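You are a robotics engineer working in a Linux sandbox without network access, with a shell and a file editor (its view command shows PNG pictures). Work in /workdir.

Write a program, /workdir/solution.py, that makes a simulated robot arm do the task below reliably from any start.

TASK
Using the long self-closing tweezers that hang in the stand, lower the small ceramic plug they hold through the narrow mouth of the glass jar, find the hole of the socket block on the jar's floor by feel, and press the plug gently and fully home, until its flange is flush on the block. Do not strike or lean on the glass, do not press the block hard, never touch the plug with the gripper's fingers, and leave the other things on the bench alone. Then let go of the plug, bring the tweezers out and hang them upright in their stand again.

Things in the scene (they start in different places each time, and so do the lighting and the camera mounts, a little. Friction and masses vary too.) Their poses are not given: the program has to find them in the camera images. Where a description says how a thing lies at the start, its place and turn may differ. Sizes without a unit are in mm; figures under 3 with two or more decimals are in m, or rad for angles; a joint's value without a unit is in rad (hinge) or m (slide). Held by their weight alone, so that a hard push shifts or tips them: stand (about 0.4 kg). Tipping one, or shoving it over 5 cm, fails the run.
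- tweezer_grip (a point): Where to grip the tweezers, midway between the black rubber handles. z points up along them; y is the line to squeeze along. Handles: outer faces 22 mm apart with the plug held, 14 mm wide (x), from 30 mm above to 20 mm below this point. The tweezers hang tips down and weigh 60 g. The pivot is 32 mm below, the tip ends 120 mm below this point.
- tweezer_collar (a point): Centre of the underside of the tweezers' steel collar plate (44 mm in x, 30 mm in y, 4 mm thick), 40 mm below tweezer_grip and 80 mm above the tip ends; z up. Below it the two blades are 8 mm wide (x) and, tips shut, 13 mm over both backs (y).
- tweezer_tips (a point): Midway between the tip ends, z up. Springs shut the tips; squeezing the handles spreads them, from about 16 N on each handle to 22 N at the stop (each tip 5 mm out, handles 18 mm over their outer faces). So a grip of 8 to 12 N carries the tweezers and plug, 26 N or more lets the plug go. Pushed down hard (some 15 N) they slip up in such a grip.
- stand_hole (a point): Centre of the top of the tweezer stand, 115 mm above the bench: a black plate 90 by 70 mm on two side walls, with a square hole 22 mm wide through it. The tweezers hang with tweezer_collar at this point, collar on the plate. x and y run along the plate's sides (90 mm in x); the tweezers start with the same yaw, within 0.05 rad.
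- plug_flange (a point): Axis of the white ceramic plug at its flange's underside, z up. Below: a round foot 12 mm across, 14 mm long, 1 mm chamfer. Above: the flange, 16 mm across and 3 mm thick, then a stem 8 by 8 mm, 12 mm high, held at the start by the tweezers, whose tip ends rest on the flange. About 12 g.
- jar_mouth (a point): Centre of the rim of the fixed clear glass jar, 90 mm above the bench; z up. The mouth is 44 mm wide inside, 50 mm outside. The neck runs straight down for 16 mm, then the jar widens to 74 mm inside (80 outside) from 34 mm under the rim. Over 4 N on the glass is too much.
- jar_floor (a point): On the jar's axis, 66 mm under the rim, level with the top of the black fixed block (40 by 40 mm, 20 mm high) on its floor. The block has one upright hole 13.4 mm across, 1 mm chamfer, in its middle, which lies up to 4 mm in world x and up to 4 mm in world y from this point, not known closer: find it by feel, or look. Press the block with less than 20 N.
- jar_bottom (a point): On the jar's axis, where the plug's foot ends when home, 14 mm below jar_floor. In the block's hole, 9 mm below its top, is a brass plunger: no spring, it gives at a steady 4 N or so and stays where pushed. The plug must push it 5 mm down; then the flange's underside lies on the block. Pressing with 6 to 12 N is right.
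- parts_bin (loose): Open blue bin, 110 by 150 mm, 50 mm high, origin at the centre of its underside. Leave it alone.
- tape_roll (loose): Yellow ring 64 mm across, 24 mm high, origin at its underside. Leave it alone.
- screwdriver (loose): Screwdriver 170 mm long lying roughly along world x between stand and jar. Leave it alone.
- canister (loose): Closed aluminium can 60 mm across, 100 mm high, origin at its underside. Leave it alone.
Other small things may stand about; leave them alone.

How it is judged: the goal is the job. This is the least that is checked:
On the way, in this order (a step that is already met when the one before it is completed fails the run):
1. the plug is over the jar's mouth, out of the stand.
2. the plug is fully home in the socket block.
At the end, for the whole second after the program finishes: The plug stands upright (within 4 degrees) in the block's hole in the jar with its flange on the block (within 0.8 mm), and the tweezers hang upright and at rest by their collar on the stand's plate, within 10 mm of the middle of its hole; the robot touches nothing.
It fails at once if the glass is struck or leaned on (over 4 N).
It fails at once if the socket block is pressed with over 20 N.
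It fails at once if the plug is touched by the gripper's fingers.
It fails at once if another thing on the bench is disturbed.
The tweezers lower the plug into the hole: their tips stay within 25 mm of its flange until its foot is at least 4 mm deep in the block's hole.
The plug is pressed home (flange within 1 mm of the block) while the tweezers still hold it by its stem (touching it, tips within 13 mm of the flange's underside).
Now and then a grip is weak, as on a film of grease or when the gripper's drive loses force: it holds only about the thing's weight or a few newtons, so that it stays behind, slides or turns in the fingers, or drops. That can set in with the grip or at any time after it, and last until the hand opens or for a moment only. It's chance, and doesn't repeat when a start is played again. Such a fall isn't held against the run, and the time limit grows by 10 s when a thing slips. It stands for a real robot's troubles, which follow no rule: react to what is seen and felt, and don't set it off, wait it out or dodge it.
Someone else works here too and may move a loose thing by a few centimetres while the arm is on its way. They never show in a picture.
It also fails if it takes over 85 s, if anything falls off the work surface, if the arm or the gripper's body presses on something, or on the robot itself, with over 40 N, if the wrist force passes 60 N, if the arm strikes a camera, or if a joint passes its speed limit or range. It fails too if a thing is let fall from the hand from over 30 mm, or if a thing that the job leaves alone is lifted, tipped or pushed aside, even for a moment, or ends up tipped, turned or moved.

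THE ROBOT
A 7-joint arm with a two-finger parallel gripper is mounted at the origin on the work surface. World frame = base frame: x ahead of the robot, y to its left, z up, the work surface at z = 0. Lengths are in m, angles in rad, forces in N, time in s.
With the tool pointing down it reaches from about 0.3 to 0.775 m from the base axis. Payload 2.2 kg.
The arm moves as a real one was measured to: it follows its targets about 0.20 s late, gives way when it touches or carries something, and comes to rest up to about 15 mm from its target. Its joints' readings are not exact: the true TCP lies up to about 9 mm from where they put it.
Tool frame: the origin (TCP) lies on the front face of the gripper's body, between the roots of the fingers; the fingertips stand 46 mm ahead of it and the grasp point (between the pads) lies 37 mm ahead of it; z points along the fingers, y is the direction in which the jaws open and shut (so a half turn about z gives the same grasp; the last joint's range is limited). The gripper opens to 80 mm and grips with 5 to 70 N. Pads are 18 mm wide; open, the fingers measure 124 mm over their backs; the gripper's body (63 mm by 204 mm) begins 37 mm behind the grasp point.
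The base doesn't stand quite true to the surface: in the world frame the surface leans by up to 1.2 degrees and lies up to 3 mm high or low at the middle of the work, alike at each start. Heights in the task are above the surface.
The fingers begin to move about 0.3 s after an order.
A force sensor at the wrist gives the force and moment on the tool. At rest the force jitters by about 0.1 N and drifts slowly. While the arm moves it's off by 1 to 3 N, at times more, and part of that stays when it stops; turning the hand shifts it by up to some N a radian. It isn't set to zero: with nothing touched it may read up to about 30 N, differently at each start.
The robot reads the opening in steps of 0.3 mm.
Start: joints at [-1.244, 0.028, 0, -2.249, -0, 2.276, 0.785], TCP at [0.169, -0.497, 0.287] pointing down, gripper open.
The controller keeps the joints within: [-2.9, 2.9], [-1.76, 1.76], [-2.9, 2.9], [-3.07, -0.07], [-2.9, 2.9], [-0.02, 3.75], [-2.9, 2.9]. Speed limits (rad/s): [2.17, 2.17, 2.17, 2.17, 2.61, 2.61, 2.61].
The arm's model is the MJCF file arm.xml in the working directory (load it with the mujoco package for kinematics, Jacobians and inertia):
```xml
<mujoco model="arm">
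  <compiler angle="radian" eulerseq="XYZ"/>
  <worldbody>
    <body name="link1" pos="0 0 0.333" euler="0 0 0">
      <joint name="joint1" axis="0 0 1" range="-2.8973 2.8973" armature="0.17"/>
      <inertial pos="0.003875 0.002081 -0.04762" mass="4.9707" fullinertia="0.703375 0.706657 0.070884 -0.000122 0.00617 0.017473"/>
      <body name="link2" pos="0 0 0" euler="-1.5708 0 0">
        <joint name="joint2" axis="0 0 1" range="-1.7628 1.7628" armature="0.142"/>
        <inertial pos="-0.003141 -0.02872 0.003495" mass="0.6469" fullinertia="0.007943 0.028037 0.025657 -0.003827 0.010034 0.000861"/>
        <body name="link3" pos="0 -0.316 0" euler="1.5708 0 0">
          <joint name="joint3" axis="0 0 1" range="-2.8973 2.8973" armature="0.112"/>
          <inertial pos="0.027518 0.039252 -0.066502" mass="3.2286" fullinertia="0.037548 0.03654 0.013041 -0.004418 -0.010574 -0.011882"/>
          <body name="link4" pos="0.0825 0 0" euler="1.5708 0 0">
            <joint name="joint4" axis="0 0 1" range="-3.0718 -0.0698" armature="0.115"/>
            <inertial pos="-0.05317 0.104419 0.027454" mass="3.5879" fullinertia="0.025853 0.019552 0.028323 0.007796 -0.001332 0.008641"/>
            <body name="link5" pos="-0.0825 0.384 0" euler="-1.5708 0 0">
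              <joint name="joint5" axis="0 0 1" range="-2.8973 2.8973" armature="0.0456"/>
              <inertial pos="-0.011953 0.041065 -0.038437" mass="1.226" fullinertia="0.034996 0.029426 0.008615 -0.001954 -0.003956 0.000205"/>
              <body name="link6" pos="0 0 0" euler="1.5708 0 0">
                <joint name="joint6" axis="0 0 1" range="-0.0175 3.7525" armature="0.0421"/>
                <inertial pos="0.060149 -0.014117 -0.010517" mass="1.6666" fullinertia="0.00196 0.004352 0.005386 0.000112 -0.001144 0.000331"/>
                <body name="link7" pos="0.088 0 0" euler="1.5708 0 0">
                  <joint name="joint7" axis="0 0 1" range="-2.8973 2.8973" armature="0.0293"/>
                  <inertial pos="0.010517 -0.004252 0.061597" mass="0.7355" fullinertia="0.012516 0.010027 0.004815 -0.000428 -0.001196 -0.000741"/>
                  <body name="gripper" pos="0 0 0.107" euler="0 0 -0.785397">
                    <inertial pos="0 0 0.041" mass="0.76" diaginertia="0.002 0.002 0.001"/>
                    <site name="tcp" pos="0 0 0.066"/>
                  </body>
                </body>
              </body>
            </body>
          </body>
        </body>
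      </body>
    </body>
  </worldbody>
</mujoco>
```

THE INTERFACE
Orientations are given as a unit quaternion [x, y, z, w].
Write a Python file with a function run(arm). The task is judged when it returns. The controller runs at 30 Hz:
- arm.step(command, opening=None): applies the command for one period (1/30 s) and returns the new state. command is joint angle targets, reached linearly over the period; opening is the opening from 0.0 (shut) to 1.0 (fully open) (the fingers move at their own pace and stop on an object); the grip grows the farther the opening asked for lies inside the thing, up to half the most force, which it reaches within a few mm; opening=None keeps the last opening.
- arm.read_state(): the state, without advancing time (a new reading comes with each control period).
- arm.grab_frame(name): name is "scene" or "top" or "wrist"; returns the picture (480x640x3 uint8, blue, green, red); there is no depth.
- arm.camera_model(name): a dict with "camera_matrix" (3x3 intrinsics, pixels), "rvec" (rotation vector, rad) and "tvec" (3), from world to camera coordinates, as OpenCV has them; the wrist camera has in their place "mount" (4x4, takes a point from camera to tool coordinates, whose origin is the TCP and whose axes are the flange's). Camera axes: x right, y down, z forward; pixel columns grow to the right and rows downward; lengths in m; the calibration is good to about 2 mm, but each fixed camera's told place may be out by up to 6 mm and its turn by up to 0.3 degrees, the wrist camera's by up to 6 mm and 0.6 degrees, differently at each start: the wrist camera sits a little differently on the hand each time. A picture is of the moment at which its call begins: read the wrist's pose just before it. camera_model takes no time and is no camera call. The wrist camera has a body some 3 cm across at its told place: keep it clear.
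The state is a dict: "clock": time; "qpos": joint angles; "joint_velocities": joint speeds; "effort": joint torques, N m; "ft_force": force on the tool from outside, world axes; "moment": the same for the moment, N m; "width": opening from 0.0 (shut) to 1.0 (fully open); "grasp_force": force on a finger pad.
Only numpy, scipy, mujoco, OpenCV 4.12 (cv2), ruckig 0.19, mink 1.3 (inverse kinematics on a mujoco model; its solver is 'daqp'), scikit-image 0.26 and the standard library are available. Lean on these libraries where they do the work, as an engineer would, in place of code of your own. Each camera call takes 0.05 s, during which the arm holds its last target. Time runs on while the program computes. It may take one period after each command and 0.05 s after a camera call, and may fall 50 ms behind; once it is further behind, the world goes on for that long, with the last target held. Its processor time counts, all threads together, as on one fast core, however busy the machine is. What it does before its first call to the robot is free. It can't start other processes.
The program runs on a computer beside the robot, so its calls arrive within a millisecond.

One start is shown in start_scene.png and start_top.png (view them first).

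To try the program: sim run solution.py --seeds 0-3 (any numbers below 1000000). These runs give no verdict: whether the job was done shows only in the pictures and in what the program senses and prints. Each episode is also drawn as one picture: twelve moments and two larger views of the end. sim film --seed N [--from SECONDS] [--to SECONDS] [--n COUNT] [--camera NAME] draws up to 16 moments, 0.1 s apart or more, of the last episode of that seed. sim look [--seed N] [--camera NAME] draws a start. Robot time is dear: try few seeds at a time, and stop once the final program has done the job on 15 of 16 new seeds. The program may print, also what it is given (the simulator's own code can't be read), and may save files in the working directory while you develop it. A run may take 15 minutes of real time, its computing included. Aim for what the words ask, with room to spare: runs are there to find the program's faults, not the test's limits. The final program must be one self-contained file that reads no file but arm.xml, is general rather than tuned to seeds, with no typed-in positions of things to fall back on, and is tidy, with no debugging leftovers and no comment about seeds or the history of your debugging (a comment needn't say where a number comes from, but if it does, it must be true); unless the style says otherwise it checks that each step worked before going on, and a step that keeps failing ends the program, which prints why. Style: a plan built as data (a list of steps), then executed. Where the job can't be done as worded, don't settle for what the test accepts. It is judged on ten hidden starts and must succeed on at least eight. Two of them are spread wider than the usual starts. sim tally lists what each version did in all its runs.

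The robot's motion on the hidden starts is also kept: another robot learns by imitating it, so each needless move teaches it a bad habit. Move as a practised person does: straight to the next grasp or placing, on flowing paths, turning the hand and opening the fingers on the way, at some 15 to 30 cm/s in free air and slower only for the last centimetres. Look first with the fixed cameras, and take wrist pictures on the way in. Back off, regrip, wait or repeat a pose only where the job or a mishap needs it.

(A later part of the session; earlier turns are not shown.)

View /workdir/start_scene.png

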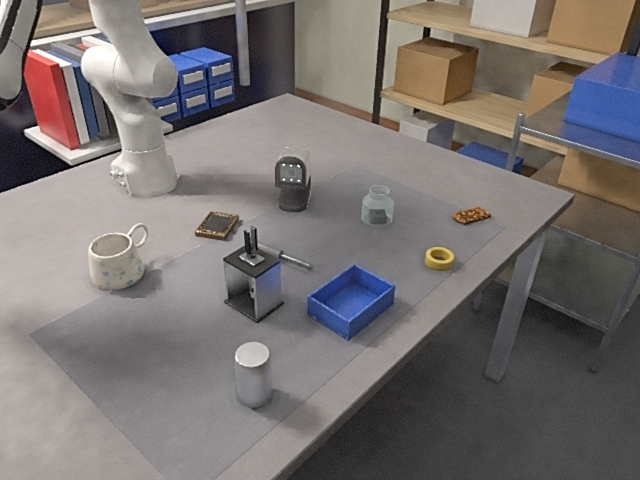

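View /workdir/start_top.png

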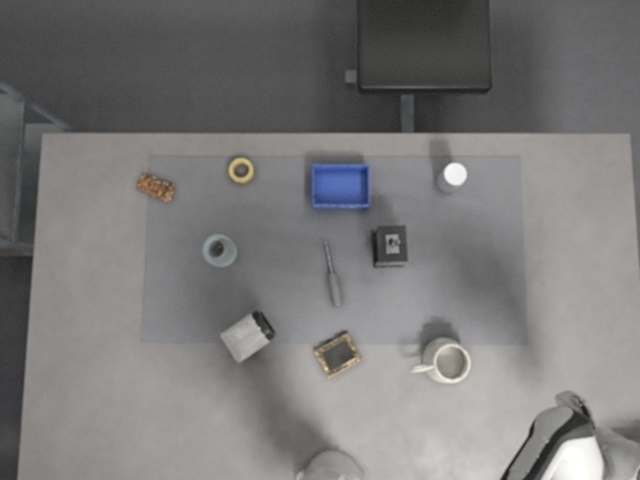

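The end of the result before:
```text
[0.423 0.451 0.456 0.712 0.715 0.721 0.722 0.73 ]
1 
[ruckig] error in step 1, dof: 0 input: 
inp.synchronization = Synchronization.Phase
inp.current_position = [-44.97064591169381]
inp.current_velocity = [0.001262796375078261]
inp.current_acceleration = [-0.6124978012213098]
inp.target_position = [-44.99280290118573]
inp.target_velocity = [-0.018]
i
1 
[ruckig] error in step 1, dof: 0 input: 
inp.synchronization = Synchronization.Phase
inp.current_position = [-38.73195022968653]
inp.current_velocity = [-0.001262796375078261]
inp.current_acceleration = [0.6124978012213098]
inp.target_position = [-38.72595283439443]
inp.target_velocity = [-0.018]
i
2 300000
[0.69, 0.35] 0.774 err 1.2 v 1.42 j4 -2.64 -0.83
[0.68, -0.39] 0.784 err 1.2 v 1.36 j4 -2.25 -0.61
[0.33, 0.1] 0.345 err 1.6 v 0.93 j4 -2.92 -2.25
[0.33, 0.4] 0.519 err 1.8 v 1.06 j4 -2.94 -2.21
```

```bash
cd /workdir; awk 'length>104{print FILENAME": "FNR": "length}' solution.py; wc -l solution.py; sed -n '175,520p' solution.py
```

```bash
cd /workdir; cat src/e_job.py | head -330
```

```text
solution.py: 245: 107
solution.py: 503: 110
solution.py: 531: 105
solution.py: 608: 105
solution.py: 955: 109
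solution.py: 968: 108
solution.py: 1093: 105
solution.py: 1101: 107
solution.py: 1187: 105
solution.py: 1263: 107
1276 solution.py
        peaks = inner * ((inner >= slope[:, :-2]) & (inner > slope[:, 2:]) & (inner > 0))
        best = np.argmax(np.sqrt(peaks) * np.exp(-(offsets[1:-1] / reach) ** 2), axis=1)
        rows = np.arange(len(ends))
        left, top, right = (slope[rows, best + k] for k in range(3))
        refined = 0.25 * (right - left) / np.maximum(2 * top - left - right, 1e-6)
        strength = peaks[rows, best] ** 2
        return offsets[best + 1] + np.clip(refined, -0.5, 0.5), strength / (strength + floor ** 2)

    def fit(self, edges, pose, sigmas, reaches=(5, 3, 2), floor=0.1):
        """Robust least squares of `pose`, whose start is trusted to `sigmas`, on the edges."""
        start, pose = np.array(pose, float), np.array(pose, float)
        prior = np.diag(1 / np.square(sigmas))
        pixels = self.project(apply(placed(pose), edges[:, :2].mean(axis=1))).astype(np.float32)
        hidden = cv2.remap(self.covered, pixels[None], None, cv2.INTER_NEAREST, borderValue=1)[0]
        edges = edges[hidden == 0]
        if len(edges) < 8:
            return Fit(pose, 0.0)
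        middles = edges[:, :2].mean(axis=1)
        for reach in reaches:
            ends, normals, signs = self.trace(edges, placed(pose))
            offsets, trust = self.edge_offsets(ends, normals, signs, reach, floor)
            here = self.project(apply(placed(pose), middles))
            jacobian = np.stack(
                [np.sum((self.project(apply(placed(pose + d), middles)) - here) * normals, axis=1)
                 for d in np.eye(len(pose)) * 1e-5], axis=1) / 1e-5
            step = np.zeros(len(pose))
            for scale in np.array([0.6, 0.4, 0.25, 0.25]) * reach:
                weights = trust / (1 + ((offsets - jacobian @ step) / scale) ** 2)
                step = np.linalg.solve((jacobian.T * weights) @ jacobian + prior,
                                       (jacobian.T * weights) @ offsets + prior @ (start - pose))
            pose += step
        return Fit(pose, np.mean(trust * (np.abs(offsets - jacobian @ step) < 1)))


def grid(*axes):
    """All shifts on a grid given by (half range, pitch) in mm for x, y and z."""
    ticks = [np.arange(-half, half + pitch / 2, pitch) for half, pitch in axes]
    return np.stack(np.meshgrid(*ticks), axis=-1).reshape(-1, 3) * MM


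# ---------------------------------------------------------------------------------------------
# Moving the arm
# ---------------------------------------------------------------------------------------------

class Axes:
    """Jerk-limited motion of one or two coordinates towards a goal that may change any time."""

    def __init__(self, position, acceleration, jerk):
        size = len(position)
        self.planner = ruckig.Ruckig(size)
        self.request = ruckig.InputParameter(size)
        self.request.synchronization = ruckig.Synchronization.Phase
        self.request.max_acceleration = [acceleration] * size
        self.request.max_jerk = [jerk] * size
        self.trajectory = ruckig.Trajectory(size)
        self.reset(0.0, position)

    def reset(self, now, position, velocity=0.0):
        """Jump to `position`, and stay there or go on from it at `velocity` for some seconds."""
        state = list(position), [velocity] * len(position), [0.0] * len(position)
        self._plan(now, state, np.add(position, 5 * velocity), abs(velocity) or 1.0, 0.0)

    def aim(self, now, goal, speed, final_velocity=0.0):
        state = self.trajectory.at_time(now - self.since)
        self._plan(now, state, np.atleast_1d(goal), speed, final_velocity)

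    def brake(self, now):
        position, velocity, _ = map(np.array, self.trajectory.at_time(now - self.since))
        acceleration, jerk = self.request.max_acceleration[0], self.request.max_jerk[0]
        speed = np.linalg.norm(velocity)
        self.aim(now, position + velocity * (speed / acceleration + acceleration / jerk) / 2, speed + 0.02)

    def _plan(self, now, state, goal, speed, final_velocity):
        request = self.request
        request.current_position, request.current_velocity, request.current_acceleration = state
        request.target_position = list(goal)
        request.target_velocity = [final_velocity] * len(goal)
        way = np.abs(np.subtract(goal, state[0]))
        share = way.max() / np.linalg.norm(way) if way.any() else 1.0
        request.max_velocity = [speed * share] * len(goal)
        self.planner.calculate(request, self.trajectory)
        self.goal, self.since = np.array(goal, float), now

    def at(self, time):
        return np.array(self.trajectory.at_time(max(time - self.since, 0.0))[0])

    def time_left(self, now):
        return self.since + self.trajectory.duration - now


class Hand:
    """Keeps the downward-pointing hand on its reference (x, y, z, yaw, pitch, roll).

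    The arm is a soft impedance with much joint friction.  Its targets are therefore set ahead of
    the reference by the torque that damping, inertia and friction will take, plus feedback.  The
    arm's constants below were identified from its reported torques.
    """

    JOINT_STIFFNESS = np.diag([40, 30, 50, 25, 35, 25, 10])
    JOINT_DAMPING = np.diag([4, 6, 5, 5, 3, 2, 1])
    FLANGE_STIFFNESS = np.diag([400, 400, 400, 15, 15, 15])
    FLANGE_DAMPING = np.diag([37, 37, 37, 2, 2, 2])
    FRICTION = np.array([0.8, 1.2, 0.55, 0.9, 1.2, 0.62, 0.41])
    DELAY = 0.075
    BASE_CLEARANCE = 0.33       # paths bend round the base inside this radius
    TILT_CENTRE = GRASP_POINT + TIPS    # the hand tilts about a point this far below it

    def __init__(self):
        self.model = mujoco.MjModel.from_xml_path("arm.xml")
        self.data = mujoco.MjData(self.model)
        self.configuration = mink.Configuration(self.model)
        self.reach = mink.FrameTask("tcp", "site", 1.0, 0.5)
        self.elbow_up = mink.PostureTask(self.model, np.eye(7)[2])
        self.elbow_up.set_target(np.zeros(7))

    def connect(self, arm):
        self.arm = arm
        self.now, self.state = 0.0, arm.read_state()
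        self.sense(self.state)
        joints = np.array(self.state["qpos"])
        self.configuration.update(joints)
        self.xy = Axes(self.pose[:2, 3], 0.7, 4.0)
        self.z = Axes(self.pose[2:3, 3], 0.8, 6.0)
        self.yaw = Axes(pose_of(self.pose)[3:4], 3.0, 15.0)
        self.tilt = Axes([0.0, 0.0], 1.5, 10.0)
        self.past = deque([(self.now, joints, np.zeros(7))], maxlen=8)
        self.bias, self.nudge = np.zeros(7), np.zeros(7)
        self.opening = FULL_OPENING
        self.sinking = 0.0      # measured speed downwards
        self.load = 0.0         # weight carried
        self.push = 0.0         # force added downwards
        self.insist = True      # whether lasting errors are worked off; not wanted in contact
        self.wrenches = deque([np.r_[self.state["ft_force"], self.state["moment"]]], maxlen=12)
        self.tare()

    def sense(self, state):
        """Take in a reading.  The reference's clock `now` waits out long computations."""
        self.now += min(state["clock"] - self.state["clock"], 0.1)
        self.state = state
        self.data.qpos[:] = state["qpos"]
        mujoco.mj_kinematics(self.model, self.data)
        self.pose = np.eye(4)
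        self.pose[:3, 3] = self.data.site("tcp").xpos
        self.pose[:3, :3] = self.data.site("tcp").xmat.reshape(3, 3) @ TURN_OVER[:3, :3]

    @property
    def position(self):
        """Where the hand is, in the terms of the reference's x, y and z."""
        return self.pose[:3, 3] - self.swing(np.r_[self.yaw.at(self.now), self.tilt.at(self.now)])

    @property
    def width(self):
        return self.state["width"] * FULL_OPENING

    @property
    def grip(self):
        return self.state["grasp_force"]

    @property
    def wrench(self):
        """Force and moment on the tool since the last tare, lightly smoothed."""
        return np.mean(list(self.wrenches)[-2:], axis=0) - self.zero

    def tare(self):
        self.zero = np.median(self.wrenches, axis=0)

    def brake(self):
        """Come to a smooth stop."""
        self.xy.brake(self.now)
        self.z.brake(self.now)

    def halt(self):
        """Drop the motion under way and stay where the hand is."""
        self.xy.reset(self.now, self.position[:2])
        self.z.reset(self.now, self.position[2:])

    def swing(self, angles):
        """How far tilting to the given (yaw, pitch, roll) moves the TCP."""
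        return down(np.r_[0, 0, -self.TILT_CENTRE, angles], -self.TILT_CENTRE)

    def goal_for(self, point, target):
        """The x, y and z that put a point of the hand frame on `target` once the hand has turned."""
        angles = np.r_[self.yaw.goal, self.tilt.goal]
        return target[:3] - apply(placed(np.r_[self.swing(angles), angles]), point)

    def reference(self, time):
        xy = self.xy.at(time)
        radius = np.linalg.norm(xy)
        inside = self.BASE_CLEARANCE - radius
        if inside > 0:
            xy *= (self.BASE_CLEARANCE - 0.03 * np.tanh(inside / 0.03)) / radius
        angles = np.r_[self.yaw.at(time), self.tilt.at(time)]
        return np.r_[np.r_[xy, self.z.at(time)] + self.swing(angles), angles]

    def solve_joints(self, point):
        self.reach.set_target(mink.SE3.from_matrix(placed(point) @ TURN_OVER))
        for _ in range(2):
            change = mink.solve_ik(self.configuration, [self.reach, self.elbow_up], 1.0, "daqp", 1e-8)
            self.configuration.integrate_inplace(change, 1.0)
        return self.configuration.q

    def tick(self, lead=0.0):
        """One control period; `lead` sets the target that many seconds further ahead."""
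        self.sense(self.arm.read_state())
        before, point, after = (self.reference(self.now + k * PERIOD) for k in range(3))
        joints = self.solve_joints(point)

        self.data.qpos[:] = joints
        mujoco.mj_forward(self.model, self.data)
        jacobian = np.zeros((6, 7))
        mujoco.mj_jacBody(self.model, self.data, jacobian[:3], jacobian[3:],
                          self.model.body("gripper").id)
        at_tcp = np.zeros((7, 7))
        mujoco.mj_jacSite(self.model, self.data, at_tcp[:3], at_tcp[3:6], self.model.site("tcp").id)
        at_tcp[6, 2] = 1.0
        inverse = np.linalg.inv(at_tcp)
        to_joints = np.c_[inverse[:, [0, 1, 2, 5]], inverse[:, 3:6] @ placed(point)[:3, [1, 0]]]
        speed = to_joints @ (after - before) / (2 * PERIOD)
        inertia = np.zeros(7)
        mujoco.mj_mulM(self.model, self.data, inertia,
                       to_joints @ (after - 2 * point + before) / PERIOD ** 2)
        stiffness = self.JOINT_STIFFNESS + jacobian.T @ self.FLANGE_STIFFNESS @ jacobian
        damping = self.JOINT_DAMPING + jacobian.T @ self.FLANGE_DAMPING @ jacobian

        times, *history = zip(*self.past)
        due, due_speed = (np.array([np.interp(self.now - self.DELAY, times, column)
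                                    for column in np.transpose(rows)]) for rows in history)
        error = due - self.state["qpos"]
        speed_error = due_speed - self.state["joint_velocities"]
        self.past.append((self.now + PERIOD, joints, speed))

        # The bias is learnt while a joint slides; the nudge frees a stuck one and is then dropped.
        sliding = np.clip(speed / 0.004, -1, 1)
        moving = np.abs(sliding)
        pull = PERIOD * stiffness @ np.clip(error, -0.01, 0.01) * self.insist
        self.bias = np.clip(self.bias + 3.0 * moving * pull, -2.5, 2.5)
        self.nudge = (1 - 0.5 * moving) * self.nudge + 7.0 * (1 - moving) * pull
        self.nudge = np.clip(self.nudge, -self.FRICTION, self.FRICTION)
        torque = (damping @ speed + inertia + 0.9 * self.FRICTION * sliding + self.bias + self.nudge
                  + (self.load - self.push) * at_tcp[2])
        self.sinking = -at_tcp[2] @ self.state["joint_velocities"]
        target = (joints + lead * speed + 0.4 * error + 0.05 * speed_error
                  + np.linalg.solve(stiffness, torque))
        self.sense(self.arm.step(target, float(np.clip(self.opening / FULL_OPENING, 0, 1))))
        self.wrenches.append(np.r_[self.state["ft_force"], self.state["moment"]])


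# ---------------------------------------------------------------------------------------------
# Finding the things (outlines are in mm)
# ---------------------------------------------------------------------------------------------

# A fingertip's black pad in the hand frame, with y counted from its gripping face.
PAD = np.concatenate([
    line((8.6, 1.5, -44.7), (8.6, 8.5, -44.7), 4, (0, 0, 1)),
    line((8.6, 8.9, -43.5), (8.6, 8.9, -31), 4, (0, -1, 0)),
    line((-8.6, 0, -36), (-8.6, 0, -31), 2, (0, 1, 0)),
    line((-8.6, 0, -44), (-8.6, 0, -41), 1, (0, 1, 0)),
    line((-8.6, 1.5, -30.8), (-8.6, 7, -30.8), 2, (0, 0, -1))])

# The stand about stand_hole.
PLATE_EDGES = mirrored(line((-43, 35, 0), (43, 35, 0), 10), line((-45, 14, 0), (-45, 34, 0), 4),
                       line((45, 0, -2), (45, 33, -2), 4))
EMPTY_STAND_EDGES = np.concatenate([PLATE_EDGES, mirrored(
    line((-10, 11.3, 0), (10, 11.3, 0), 3), line((11.3, 0, 0), (11.3, 10, 0), 2))])

# The tweezers about tweezer_grip.  Repeating an edge adds to its weight.
COLLAR_EDGES = mirrored(line((21.7, 0, -36), (21.7, 13, -36), 3, (1, 0, 0)),
                        line((0, 14.8, -36), (20, 14.8, -36), 3))
HANDLE_EDGES = mirrored(line((7, 10.8, -19), (7, 10.8, -12), 2, (0, -1, 0)),
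                        line((7, 7.1, -19), (7, 7.1, 10), 3, (0, 1, 0)),
                        *[line((7, 7.6, -19.7), (7, 10.4, -19.7), 1, (0, 0, 1))] * 4)
HANDLE_TOP_EDGES = mirrored(line((7, 10.8, -10), (7, 10.8, 28), 4, (0, -1, 0)),
                            line((-6, 10.8, 30), (6, 10.8, 30), 2, (0, -1, 0)),
                            *[line((-7, 8, 30), (-7, 10.4, 30), 1, (1, 0, 0))] * 3)
TIP_EDGES = mirrored(*[line((4, 4.5, -120), (4, 6, -120), 1, (0, 0, 1))] * 4,
                     line((4, 4.1, -119), (4, 4.1, -109), 2, (0, 1, 0)),
                     line((4, 4.1, -108), (-3, 4.1, -108), 2, (0, 1, 0)))
STANDING_EDGES = np.concatenate([COLLAR_EDGES, HANDLE_EDGES, HANDLE_TOP_EDGES])
OCCUPIED_STAND_EDGES = np.concatenate([PLATE_EDGES, moved(COLLAR_EDGES, (0, 0, COLLAR))])

# The jar about jar_floor; the block and the seated plug's flange about the mouth of the hole.
# The rim's outline is taken half a wall thickness below its top.
RIM_EDGES = np.concatenate([circle(22, 64.5, 24, 1), circle(25, 64.5, 24, -1)])
BLOCK_EDGES = np.concatenate([
    mirrored(line((-19, 20, 0), (19, 20, 0), 8), line((20, 0, 0), (20, 19, 0), 4),
             line((-20, 0, 0), (-20, 19, 0), 4)),
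    circle(7.2, 0, 10)])
FLANGE_EDGES = circle(8, 2, 12, -1)

BENCH_CORNER = (0.2, -0.55)     # the part of the bench that is searched: the arm's reach
BENCH_SIZE = (0.6, 1.1)


def fixed_view(arm, name):
    model = arm.camera_model(name)
    extrinsics = np.c_[cv2.Rodrigues(np.array(model["rvec"], float))[0], np.ravel(model["tvec"])]
    return View(arm.grab_frame(name), np.array(model["camera_matrix"]),
                np.r_[extrinsics, [[0, 0, 0, 1]]])


def calibrate_mount(image, intrinsics, mount, width):
    """The hand-from-camera transform that puts the pads where the picture shows them."""
    pad = PAD.copy()
    pad[:, :2, 1] += width / 2
    pads = mirrored(pad)
    view = View(image, intrinsics, np.linalg.inv(mount))
    pose = view.search(pads, [np.zeros(4)], grid((10, 1), (9, 1), (10, 1)), 1.5, 0.3)
    fit = view.fit(pads, pose, [5 * MM] * 3 + [0.01], (4, 3, 2))
    return Fit(np.linalg.inv(placed(fit.pose)) @ mount, fit.support)


def ring_around(values, radius):
    """The map shifted by `radius` cells in ten directions."""
    turns = np.arange(10) * np.pi / 5
    return np.array([cv2.warpAffine(values, np.float32([[1, 0, dx], [0, 1, dy]]), values.shape[::-1],
                                    borderMode=cv2.BORDER_REPLICATE)
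                     for dx, dy in radius * np.c_[np.cos(turns), np.sin(turns)]])


def spot_plunger(view, corner, size, cell):
    """The best small brass spot on a dark block with even surroundings, and its score."""
    colours = view.overhead(corner, size, cell)
    warmth = colours[..., 2] - colours[..., :2].mean(axis=2)
    warmth = cv2.GaussianBlur(warmth, (0, 0), 3.6 * MM / cell)
    ring = ring_around(warmth, 28 * MM / cell)
    shade = ring_around(cv2.GaussianBlur(colours.mean(axis=2), (0, 0), 3.6 * MM / cell), 28 * MM / cell)
    score = warmth - ring.max(axis=0) - 0.5 * np.ptp(ring, axis=0)
    score -= 0.2 * np.maximum(np.ptp(shade, axis=0) - 0.4, 0)
    score -= np.maximum(ring_around(warmth, 17 * MM / cell).max(axis=0) - (warmth + ring.mean(axis=0)) / 2, 0)
    score -= np.maximum(ring.mean(axis=0) - np.median(warmth) - 0.03, 0)
    _, best, _, (column, row) = cv2.minMaxLoc(score)
    return np.add(corner, (column * cell, row * cell, 0)), best


def spot_stand(top, scene):
    """Pose of the dark plate with the bright collar in its middle that both cameras agree on."""
    cell, yaws = 3 * MM, np.radians(np.arange(-90, 90, 7.5))
    brightness = top.overhead((*BENCH_CORNER, PLATE_HEIGHT), BENCH_SIZE, cell).max(axis=2)
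    x, y = np.meshgrid(*[np.arange(-22, 23) * cell] * 2)

    def frame(yaw, outer, inner):
        u, v = np.abs(x * np.cos(yaw) + y * np.sin(yaw)), np.abs(y * np.cos(yaw) - x * np.sin(yaw))
        masks = [np.clip(0.5 - np.maximum(u - a * MM, v - b * MM) / cell, 0, 1)
                 for a, b in (outer, inner)]
        return (masks[0] - masks[1]) / np.sum(masks[0] - masks[1])
```

```text
# ---------------------------------------------------------------------------------------------
# The steps of the job
# ---------------------------------------------------------------------------------------------

TRAVEL_SPEED = 0.27
LIFT_SPEED = 0.17
LOWER_SPEED = 0.15
TOUCH_SPEED = 0.018
CARRY_HEIGHT = 150 * MM         # of the tweezers' lowest point above the bench
LOOK_HEIGHT = 125 * MM          # of the hand above the grip point of standing tweezers
CLEAR_OPENING = 42 * MM
GRIP_PER_METRE = 15e3           # grip gained by asking for an opening inside the handles
CARRY_GRIP = 9.2
PINCH_LIMIT = 0.38              # grip times lever about the pivot (N m) that still keeps the plug
FEELING_FORCE = 5.0
PRESS_FORCE = 8.5
BUMP_FORCE = 6.0

# Shapes that the held tweezers and the fingers hide from the wrist camera, about tweezer_grip.
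HIDING = [np.array([(x, y, z) for x in (-a, a) for y in (-b, b) for z in heights]) * MM
          for a, b, heights in ((9, 10, (-137, -40)), (24, 17, (-40, -36)), (10, 30, (-10, 20)))]


class Failure(Exception):
    """A step did not work."""


class Dropped(Failure):
    """The tweezers have left the hand."""


class Job:
    """What is known of the scene, and the actions of which the plan is made."""

    def __init__(self, arm):
        self.arm = arm
        self.hand = Hand()
        self.hand.connect(arm)
        camera = arm.camera_model("wrist")
        self.intrinsics = np.array(camera["camera_matrix"])
        self.mount = TURN_OVER @ camera["mount"]
        self.last_look = 0.0
        self.stand = None           # x, y, z and yaw of stand_hole
        self.passage = None         # the same, seen from where the hand is as the flange passes it
        self.hole = None            # the mouth of the block's hole
        self.sockets = []           # sightings of the jar and the block
        self.place = "stand"        # where the tweezers last stood: "stand", "plug" or "jar"
        self.resting = None         # their pose there
        self.held = None            # their pose in the hand frame
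        self.gripped = None         # the same when the grip was taken
        self.swings = None          # their latest pitches and rolls, from pictures that show them well
        self.unseen = 0             # pictures in a row that did not show them in the hand
        self.first_touch = np.inf   # the least depth at which the plug has met resistance
        self.feelings = []          # shifts yet to be tried in feeling for the hole
        self.presses = 0
        self.seated = False

    # Moving and looking -----------------------------------------------------------------------

    def follow(self, done, look=None, every=0.25, timeout=8.0):
        """Keep moving until `done()`, calling `look` now and then."""
        hand = self.hand
        deadline = hand.now + timeout
        while not done():
            if hand.now > deadline:
                raise Failure("it took too long")
            if look and hand.now - self.last_look > every:
                self.last_look = hand.now
                look()
            else:
                hand.tick()

    def arriving(self, axes, within):
        return axes.time_left(self.hand.now) < within

    def lined_up(self, within):
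        """Whether the hand has finished tilting and is within so many seconds of its place."""
        return self.arriving(self.hand.xy, within) and self.arriving(self.hand.tilt, 0.05)

    def picture(self):
        """One wrist picture, as a view of the world and a view of the hand frame."""
        hand = self.hand
        hand.tick(lead=0.025)       # evens out the hold during the camera call
        pose = hand.pose
        image = self.arm.grab_frame("wrist")
        hand.sense(self.arm.read_state())
        return (View(image, self.intrinsics, np.linalg.inv(pose @ self.mount)),
                View(image, self.intrinsics, np.linalg.inv(self.mount)))

    def local(self, length):
        """The point `length` down the held tweezers, or down from the grasp point if none are."""
        return down((0, 0, -GRASP_POINT) if self.held is None else self.held, length)

    def point(self, length):
        return apply(self.hand.pose, self.local(length))

    def steer(self, length, target, speed=TRAVEL_SPEED):
        """Send a point of the tweezers over the target."""
        hand = self.hand
        goal = hand.goal_for(self.local(length), target)[:2]
        if apart(goal, hand.xy.goal) > 0.25 * MM:
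            hand.xy.aim(hand.now, goal, speed)

    def bring(self, length, height, speed, final_velocity=0.0):
        """Send a point of the tweezers to a height."""
        hand = self.hand
        goal = hand.goal_for(self.local(length), np.array([0, 0, height]))[2]
        hand.z.aim(hand.now, goal, speed, final_velocity)

    def turn(self, yaw, over):
        """Turn the hand as near to `yaw` as the last joint allows above the given place."""
        bearing = np.arctan2(over[1], over[0])
        self.hand.yaw.aim(self.hand.now, np.clip(yaw, bearing - 1.9, bearing + 3.4), 1.2)

    def level(self, pitch, roll):
        """Tilt the hand so, unless the tilt is too slight to matter."""
        tilt = np.array([0.0 if abs(angle) < 0.05 else angle for angle in (pitch, roll)])
        if np.abs(tilt - self.hand.tilt.goal).max() > 0.015:
            self.hand.tilt.aim(self.hand.now, np.clip(tilt, -0.45, 0.45), 0.5)

    def descend(self, length, target, gate, tolerance, end, final_velocity, look):
        """Lower a point of the tweezers to `end` above `target()`.

        It passes the height `gate` above the target only if lined up within `tolerance`.
        """
        hand = self.hand
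        hand.tare()
        aimed = None

        def down_there():
            nonlocal aimed
            if hand.wrench[2] > BUMP_FORCE:
                hand.halt()
                raise Failure("bumped into something")
            point, goal = self.point(length), target()
            near_gate = gate - 2 * MM < point[2] - goal[2] < gate + 40 * MM
            wait = near_gate and apart(point, goal) > tolerance and not self.arriving(hand.xy, 0.15)
            wish = (gate, 0.0) if wait else (end, final_velocity)
            height = hand.goal_for(self.local(length), goal + (0, 0, wish[0]))[2]
            revise = abs(height - hand.z.goal[0]) > 0.5 * MM and not self.arriving(hand.z, 0.35)
            if wish != aimed or revise:
                aimed = wish
                hand.z.aim(hand.now, height, LOWER_SPEED, wish[1])
            return not wait and self.arriving(hand.z, -0.1 if final_velocity else 0.4)

        self.follow(down_there, look, 0.16)

    def come_to_rest(self):
        hand = self.hand
        hand.push = 0.0
        hand.brake()
        self.follow(lambda: self.arriving(hand.xy, -0.2) and self.arriving(hand.z, -0.2))

    # The tweezers in the hand -----------------------------------------------------------------

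    @property
    def lever(self):
        """From the pads down to the tweezers' pivot."""
        return max(PIVOT - GRASP_POINT - self.held[2], 20 * MM)

    @property
    def slipped(self):
        rise, swing = (self.held - self.gripped)[[2, 4]]
        return not -2.5 * MM < rise < 4.5 * MM or abs(swing) > 0.08 or self.hand.grip < 4

    def squeeze(self, force):
        self.hand.opening = HANDLE_WIDTH + 0.1 * MM - force / GRIP_PER_METRE

    def watch(self):
        """Follow the tweezers in the hand; returns the picture as a view of the world."""
        hand = self.hand
        world, near = self.picture()
        tips = self.point(TIPS)
        in_stand = apart(tips, self.stand) < 20 * MM and tips[2] < self.stand[2] - 10 * MM
        spread = np.clip((HANDLE_WIDTH - hand.width) / 2 * (TIPS - PIVOT) / self.lever, 0, 5 * MM)
        spread = spread if spread > 1.5 * MM else 0.0
        edges = held_edges(spread, not in_stand)
        fit = fit_held(near, edges, self.held, self.gripped)
        empty = hand.grip < 0.1
        if fit.support > (0.65 if empty else 0.5):
            behind_rim = apart(tips, self.hole) < 20 * MM and tips[2] < self.hole[2] + 35 * MM
            over_plate = apart(tips, self.stand) < 75 * MM
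            marked = abs(fit.pose[4] - self.held[4]) > 0.1 and fit.support > 0.8 and not in_stand
            if marked or not (over_plate or behind_rim or spread):
                self.swings.append(fit.pose[4:])
            if abs(fit.pose[0] - self.gripped[0]) > 2 * MM and fit.support > 0.85 and not in_stand:
                self.gripped[0] = fit.pose[0]
            self.held, self.unseen = np.r_[fit.pose[:4], np.median(self.swings, axis=0)], 0
        else:
            self.unseen += 1
            if empty or (self.unseen > 3 and fit.support < 0.3):
                raise Dropped("the tweezers have left the hand")
        if self.slipped and not self.seated:
            self.squeeze(min(PINCH_LIMIT / self.lever, CARRY_GRIP))
        if hand.insist:
            self.level(-self.held[4], 0)
        for shape in HIDING:
            world.cover(near.project(apply(placed(self.held), shape)))
        return world

    # Actions ----------------------------------------------------------------------------------

    def survey(self):
        """Calibrate the wrist camera and find the stand and the jar with the fixed cameras."""
        image = self.arm.grab_frame("wrist")
        top, scene = fixed_view(self.arm, "top"), fixed_view(self.arm, "scene")
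        mount = calibrate_mount(image, self.intrinsics, self.mount, self.hand.width)
        stand = spot_stand(top, scene)
        corner = (*BENCH_CORNER, BLOCK_HEIGHT - PLUNGER_DEPTH / 2)
        plunger, score = spot_plunger(top, corner, BENCH_SIZE, 3 * MM)
        self.hand.tick()
        if mount.support < 0.35:
            raise Failure("the wrist camera does not show the fingertips")
        if stand.support < 0.06:
            raise Failure("the stand is not to be seen")
        if score < 0.015:
            raise Failure("the jar is not to be seen")
        self.mount, self.stand = mount.pose, stand.pose
        if self.stand[3] < np.arctan2(self.stand[1], self.stand[0]) - 1.7:
            self.stand[3] += np.pi
        self.hole = np.r_[plunger[:2], BLOCK_HEIGHT]
        self.resting = np.r_[self.stand + (0, 0, COLLAR, 0), 0, 0]

    def see_standing(self, world, spread):
        """Update the tweezers' pose where they stand; says whether they were seen."""
        if self.place != "stand":
            fit = world.fit(STANDING_EDGES, self.resting, [3 * MM] * 3 + [0.05] * 3, (6, 3, 2))
        else:
            stand = fit_stand(world, self.stand, spread)
            if stand.support < 0.45:
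                return False
            fit = fit_hanging(world, stand.pose, self.resting[3] - self.stand[3])
            if fit.support > 0.45:
                if not self.sockets and apart(stand.pose, self.stand) < 25 * MM:
                    self.hole[:2] += (stand.pose - self.stand)[:2]     # the cameras' common error
                self.stand = stand.pose
        if fit.support > 0.45:
            self.resting = fit.pose
        return fit.support > 0.45

    def reach(self):
        """Bring the open fingers round the handles, along the tweezers if these lean."""
        hand = self.hand
        sightings = []              # the hand's height, and the stand and tweezers seen from it

        closing_in = False

        def aim():
            self.turn(self.resting[3], self.resting)
            self.level(*self.resting[4:])
            lean = np.linalg.norm(hand.tilt.goal)
            if not lean:
                self.steer(0, self.resting)
            elif closing_in:
                self.steer(0, self.resting, LOWER_SPEED * lean)
            else:
                self.steer(0, down(self.resting, self.resting[2] - self.point(0)[2]))

        def look():
            height = self.point(0)[2] - self.resting[2]
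            if apart(hand.position, self.resting) < 0.16 and (height > 25 * MM or not sightings):
                world, _ = self.picture()
                if world.shows(down(self.resting, COLLAR), 70) and (
                        (len(sightings) > 1 and self.see_standing(world, 0))
                        or self.see_standing(world, 45)):
                    sightings.append((height, self.stand, self.resting))
                    aim()

        hand.opening = CLEAR_OPENING
        aim()
        self.follow(lambda: self.lined_up(0.5 if sightings else -1.0), look, 0.15)
        if not sightings:
            raise Failure("the wrist camera does not show the tweezers")
        closing_in = True
        aim()
        tolerance = np.inf if hand.tilt.goal.any() else 7 * MM
        self.descend(0, lambda: self.resting[:3], 45 * MM, tolerance, 0.0, 0.0, look)
        heights, stands, poses = map(np.array, zip(*sightings))
        self.resting = np.r_[self.resting[:4], np.median(poses[-3:, 4:], axis=0)]
        self.passage = stands[np.argmin(np.abs(heights - (TIPS - COLLAR)))]

    def grip(self):
        """Close on the handles, gently enough for the tips to stay shut."""
        hand = self.hand
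        self.squeeze(CARRY_GRIP)
        start = hand.now
        self.follow(lambda: hand.grip > 7 or hand.now > start + 1.3)
        if hand.grip < 7:
            raise Failure(f"the grip is only {hand.grip:.1f} N")
        self.held = pose_of(np.linalg.inv(hand.pose) @ placed(self.resting))
        self.held[[1, 3]] = 0       # the pads centre and square the handles
        self.gripped, self.unseen = self.held.copy(), 0
        self.swings = deque([self.held[4:]], maxlen=3)
        hand.load = TWEEZER_WEIGHT

    def lift_out(self):
        """Lift the tweezers out of the stand, keeping the flange in the middle of its hole.

        The first millimetres are slow: fingers that slid far up the handles would lever the tips open.
        """
        hand = self.hand
        lowest = TIPS if self.seated else FOOT
        start = hand.position[2]

        def look():
            self.watch()
            if self.slipped:
                raise Failure("the tweezers slip")

        self.steer(TIPS, self.passage, 0.03)
        hand.z.aim(hand.now, start + 6 * MM, 0.05, 0.025)
        self.follow(lambda: hand.position[2] > start + 4.5 * MM)
        look()
        self.bring(lowest, self.stand[2] - PLATE_HEIGHT + CARRY_HEIGHT, LIFT_SPEED)
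        self.follow(lambda: self.point(lowest)[2] > self.stand[2] - 5 * MM, look, 0.16)

    def see_socket(self, world):
        """Update the hole: from the whole socket while the plug does not hide it, then from the rim."""
        if not self.sockets:
            corner = self.hole - (60 * MM, 60 * MM, PLUNGER_DEPTH / 2)
            spot, score = spot_plunger(world, corner, (120 * MM, 120 * MM), 1.5 * MM)
            if score < 0.015:
                return
            self.hole[:2] = spot[:2]
        if self.point(FOOT)[2] > self.hole[2] + 42 * MM:
            jar, block = fit_socket(world, self.hole)
            if jar.support < 0.4 or apart(jar.pose, block.pose) > 9 * MM:
                return
            self.sockets.append(np.r_[block.pose[:2] - jar.pose[:2], jar.pose[2]])
        elif self.sockets:
```

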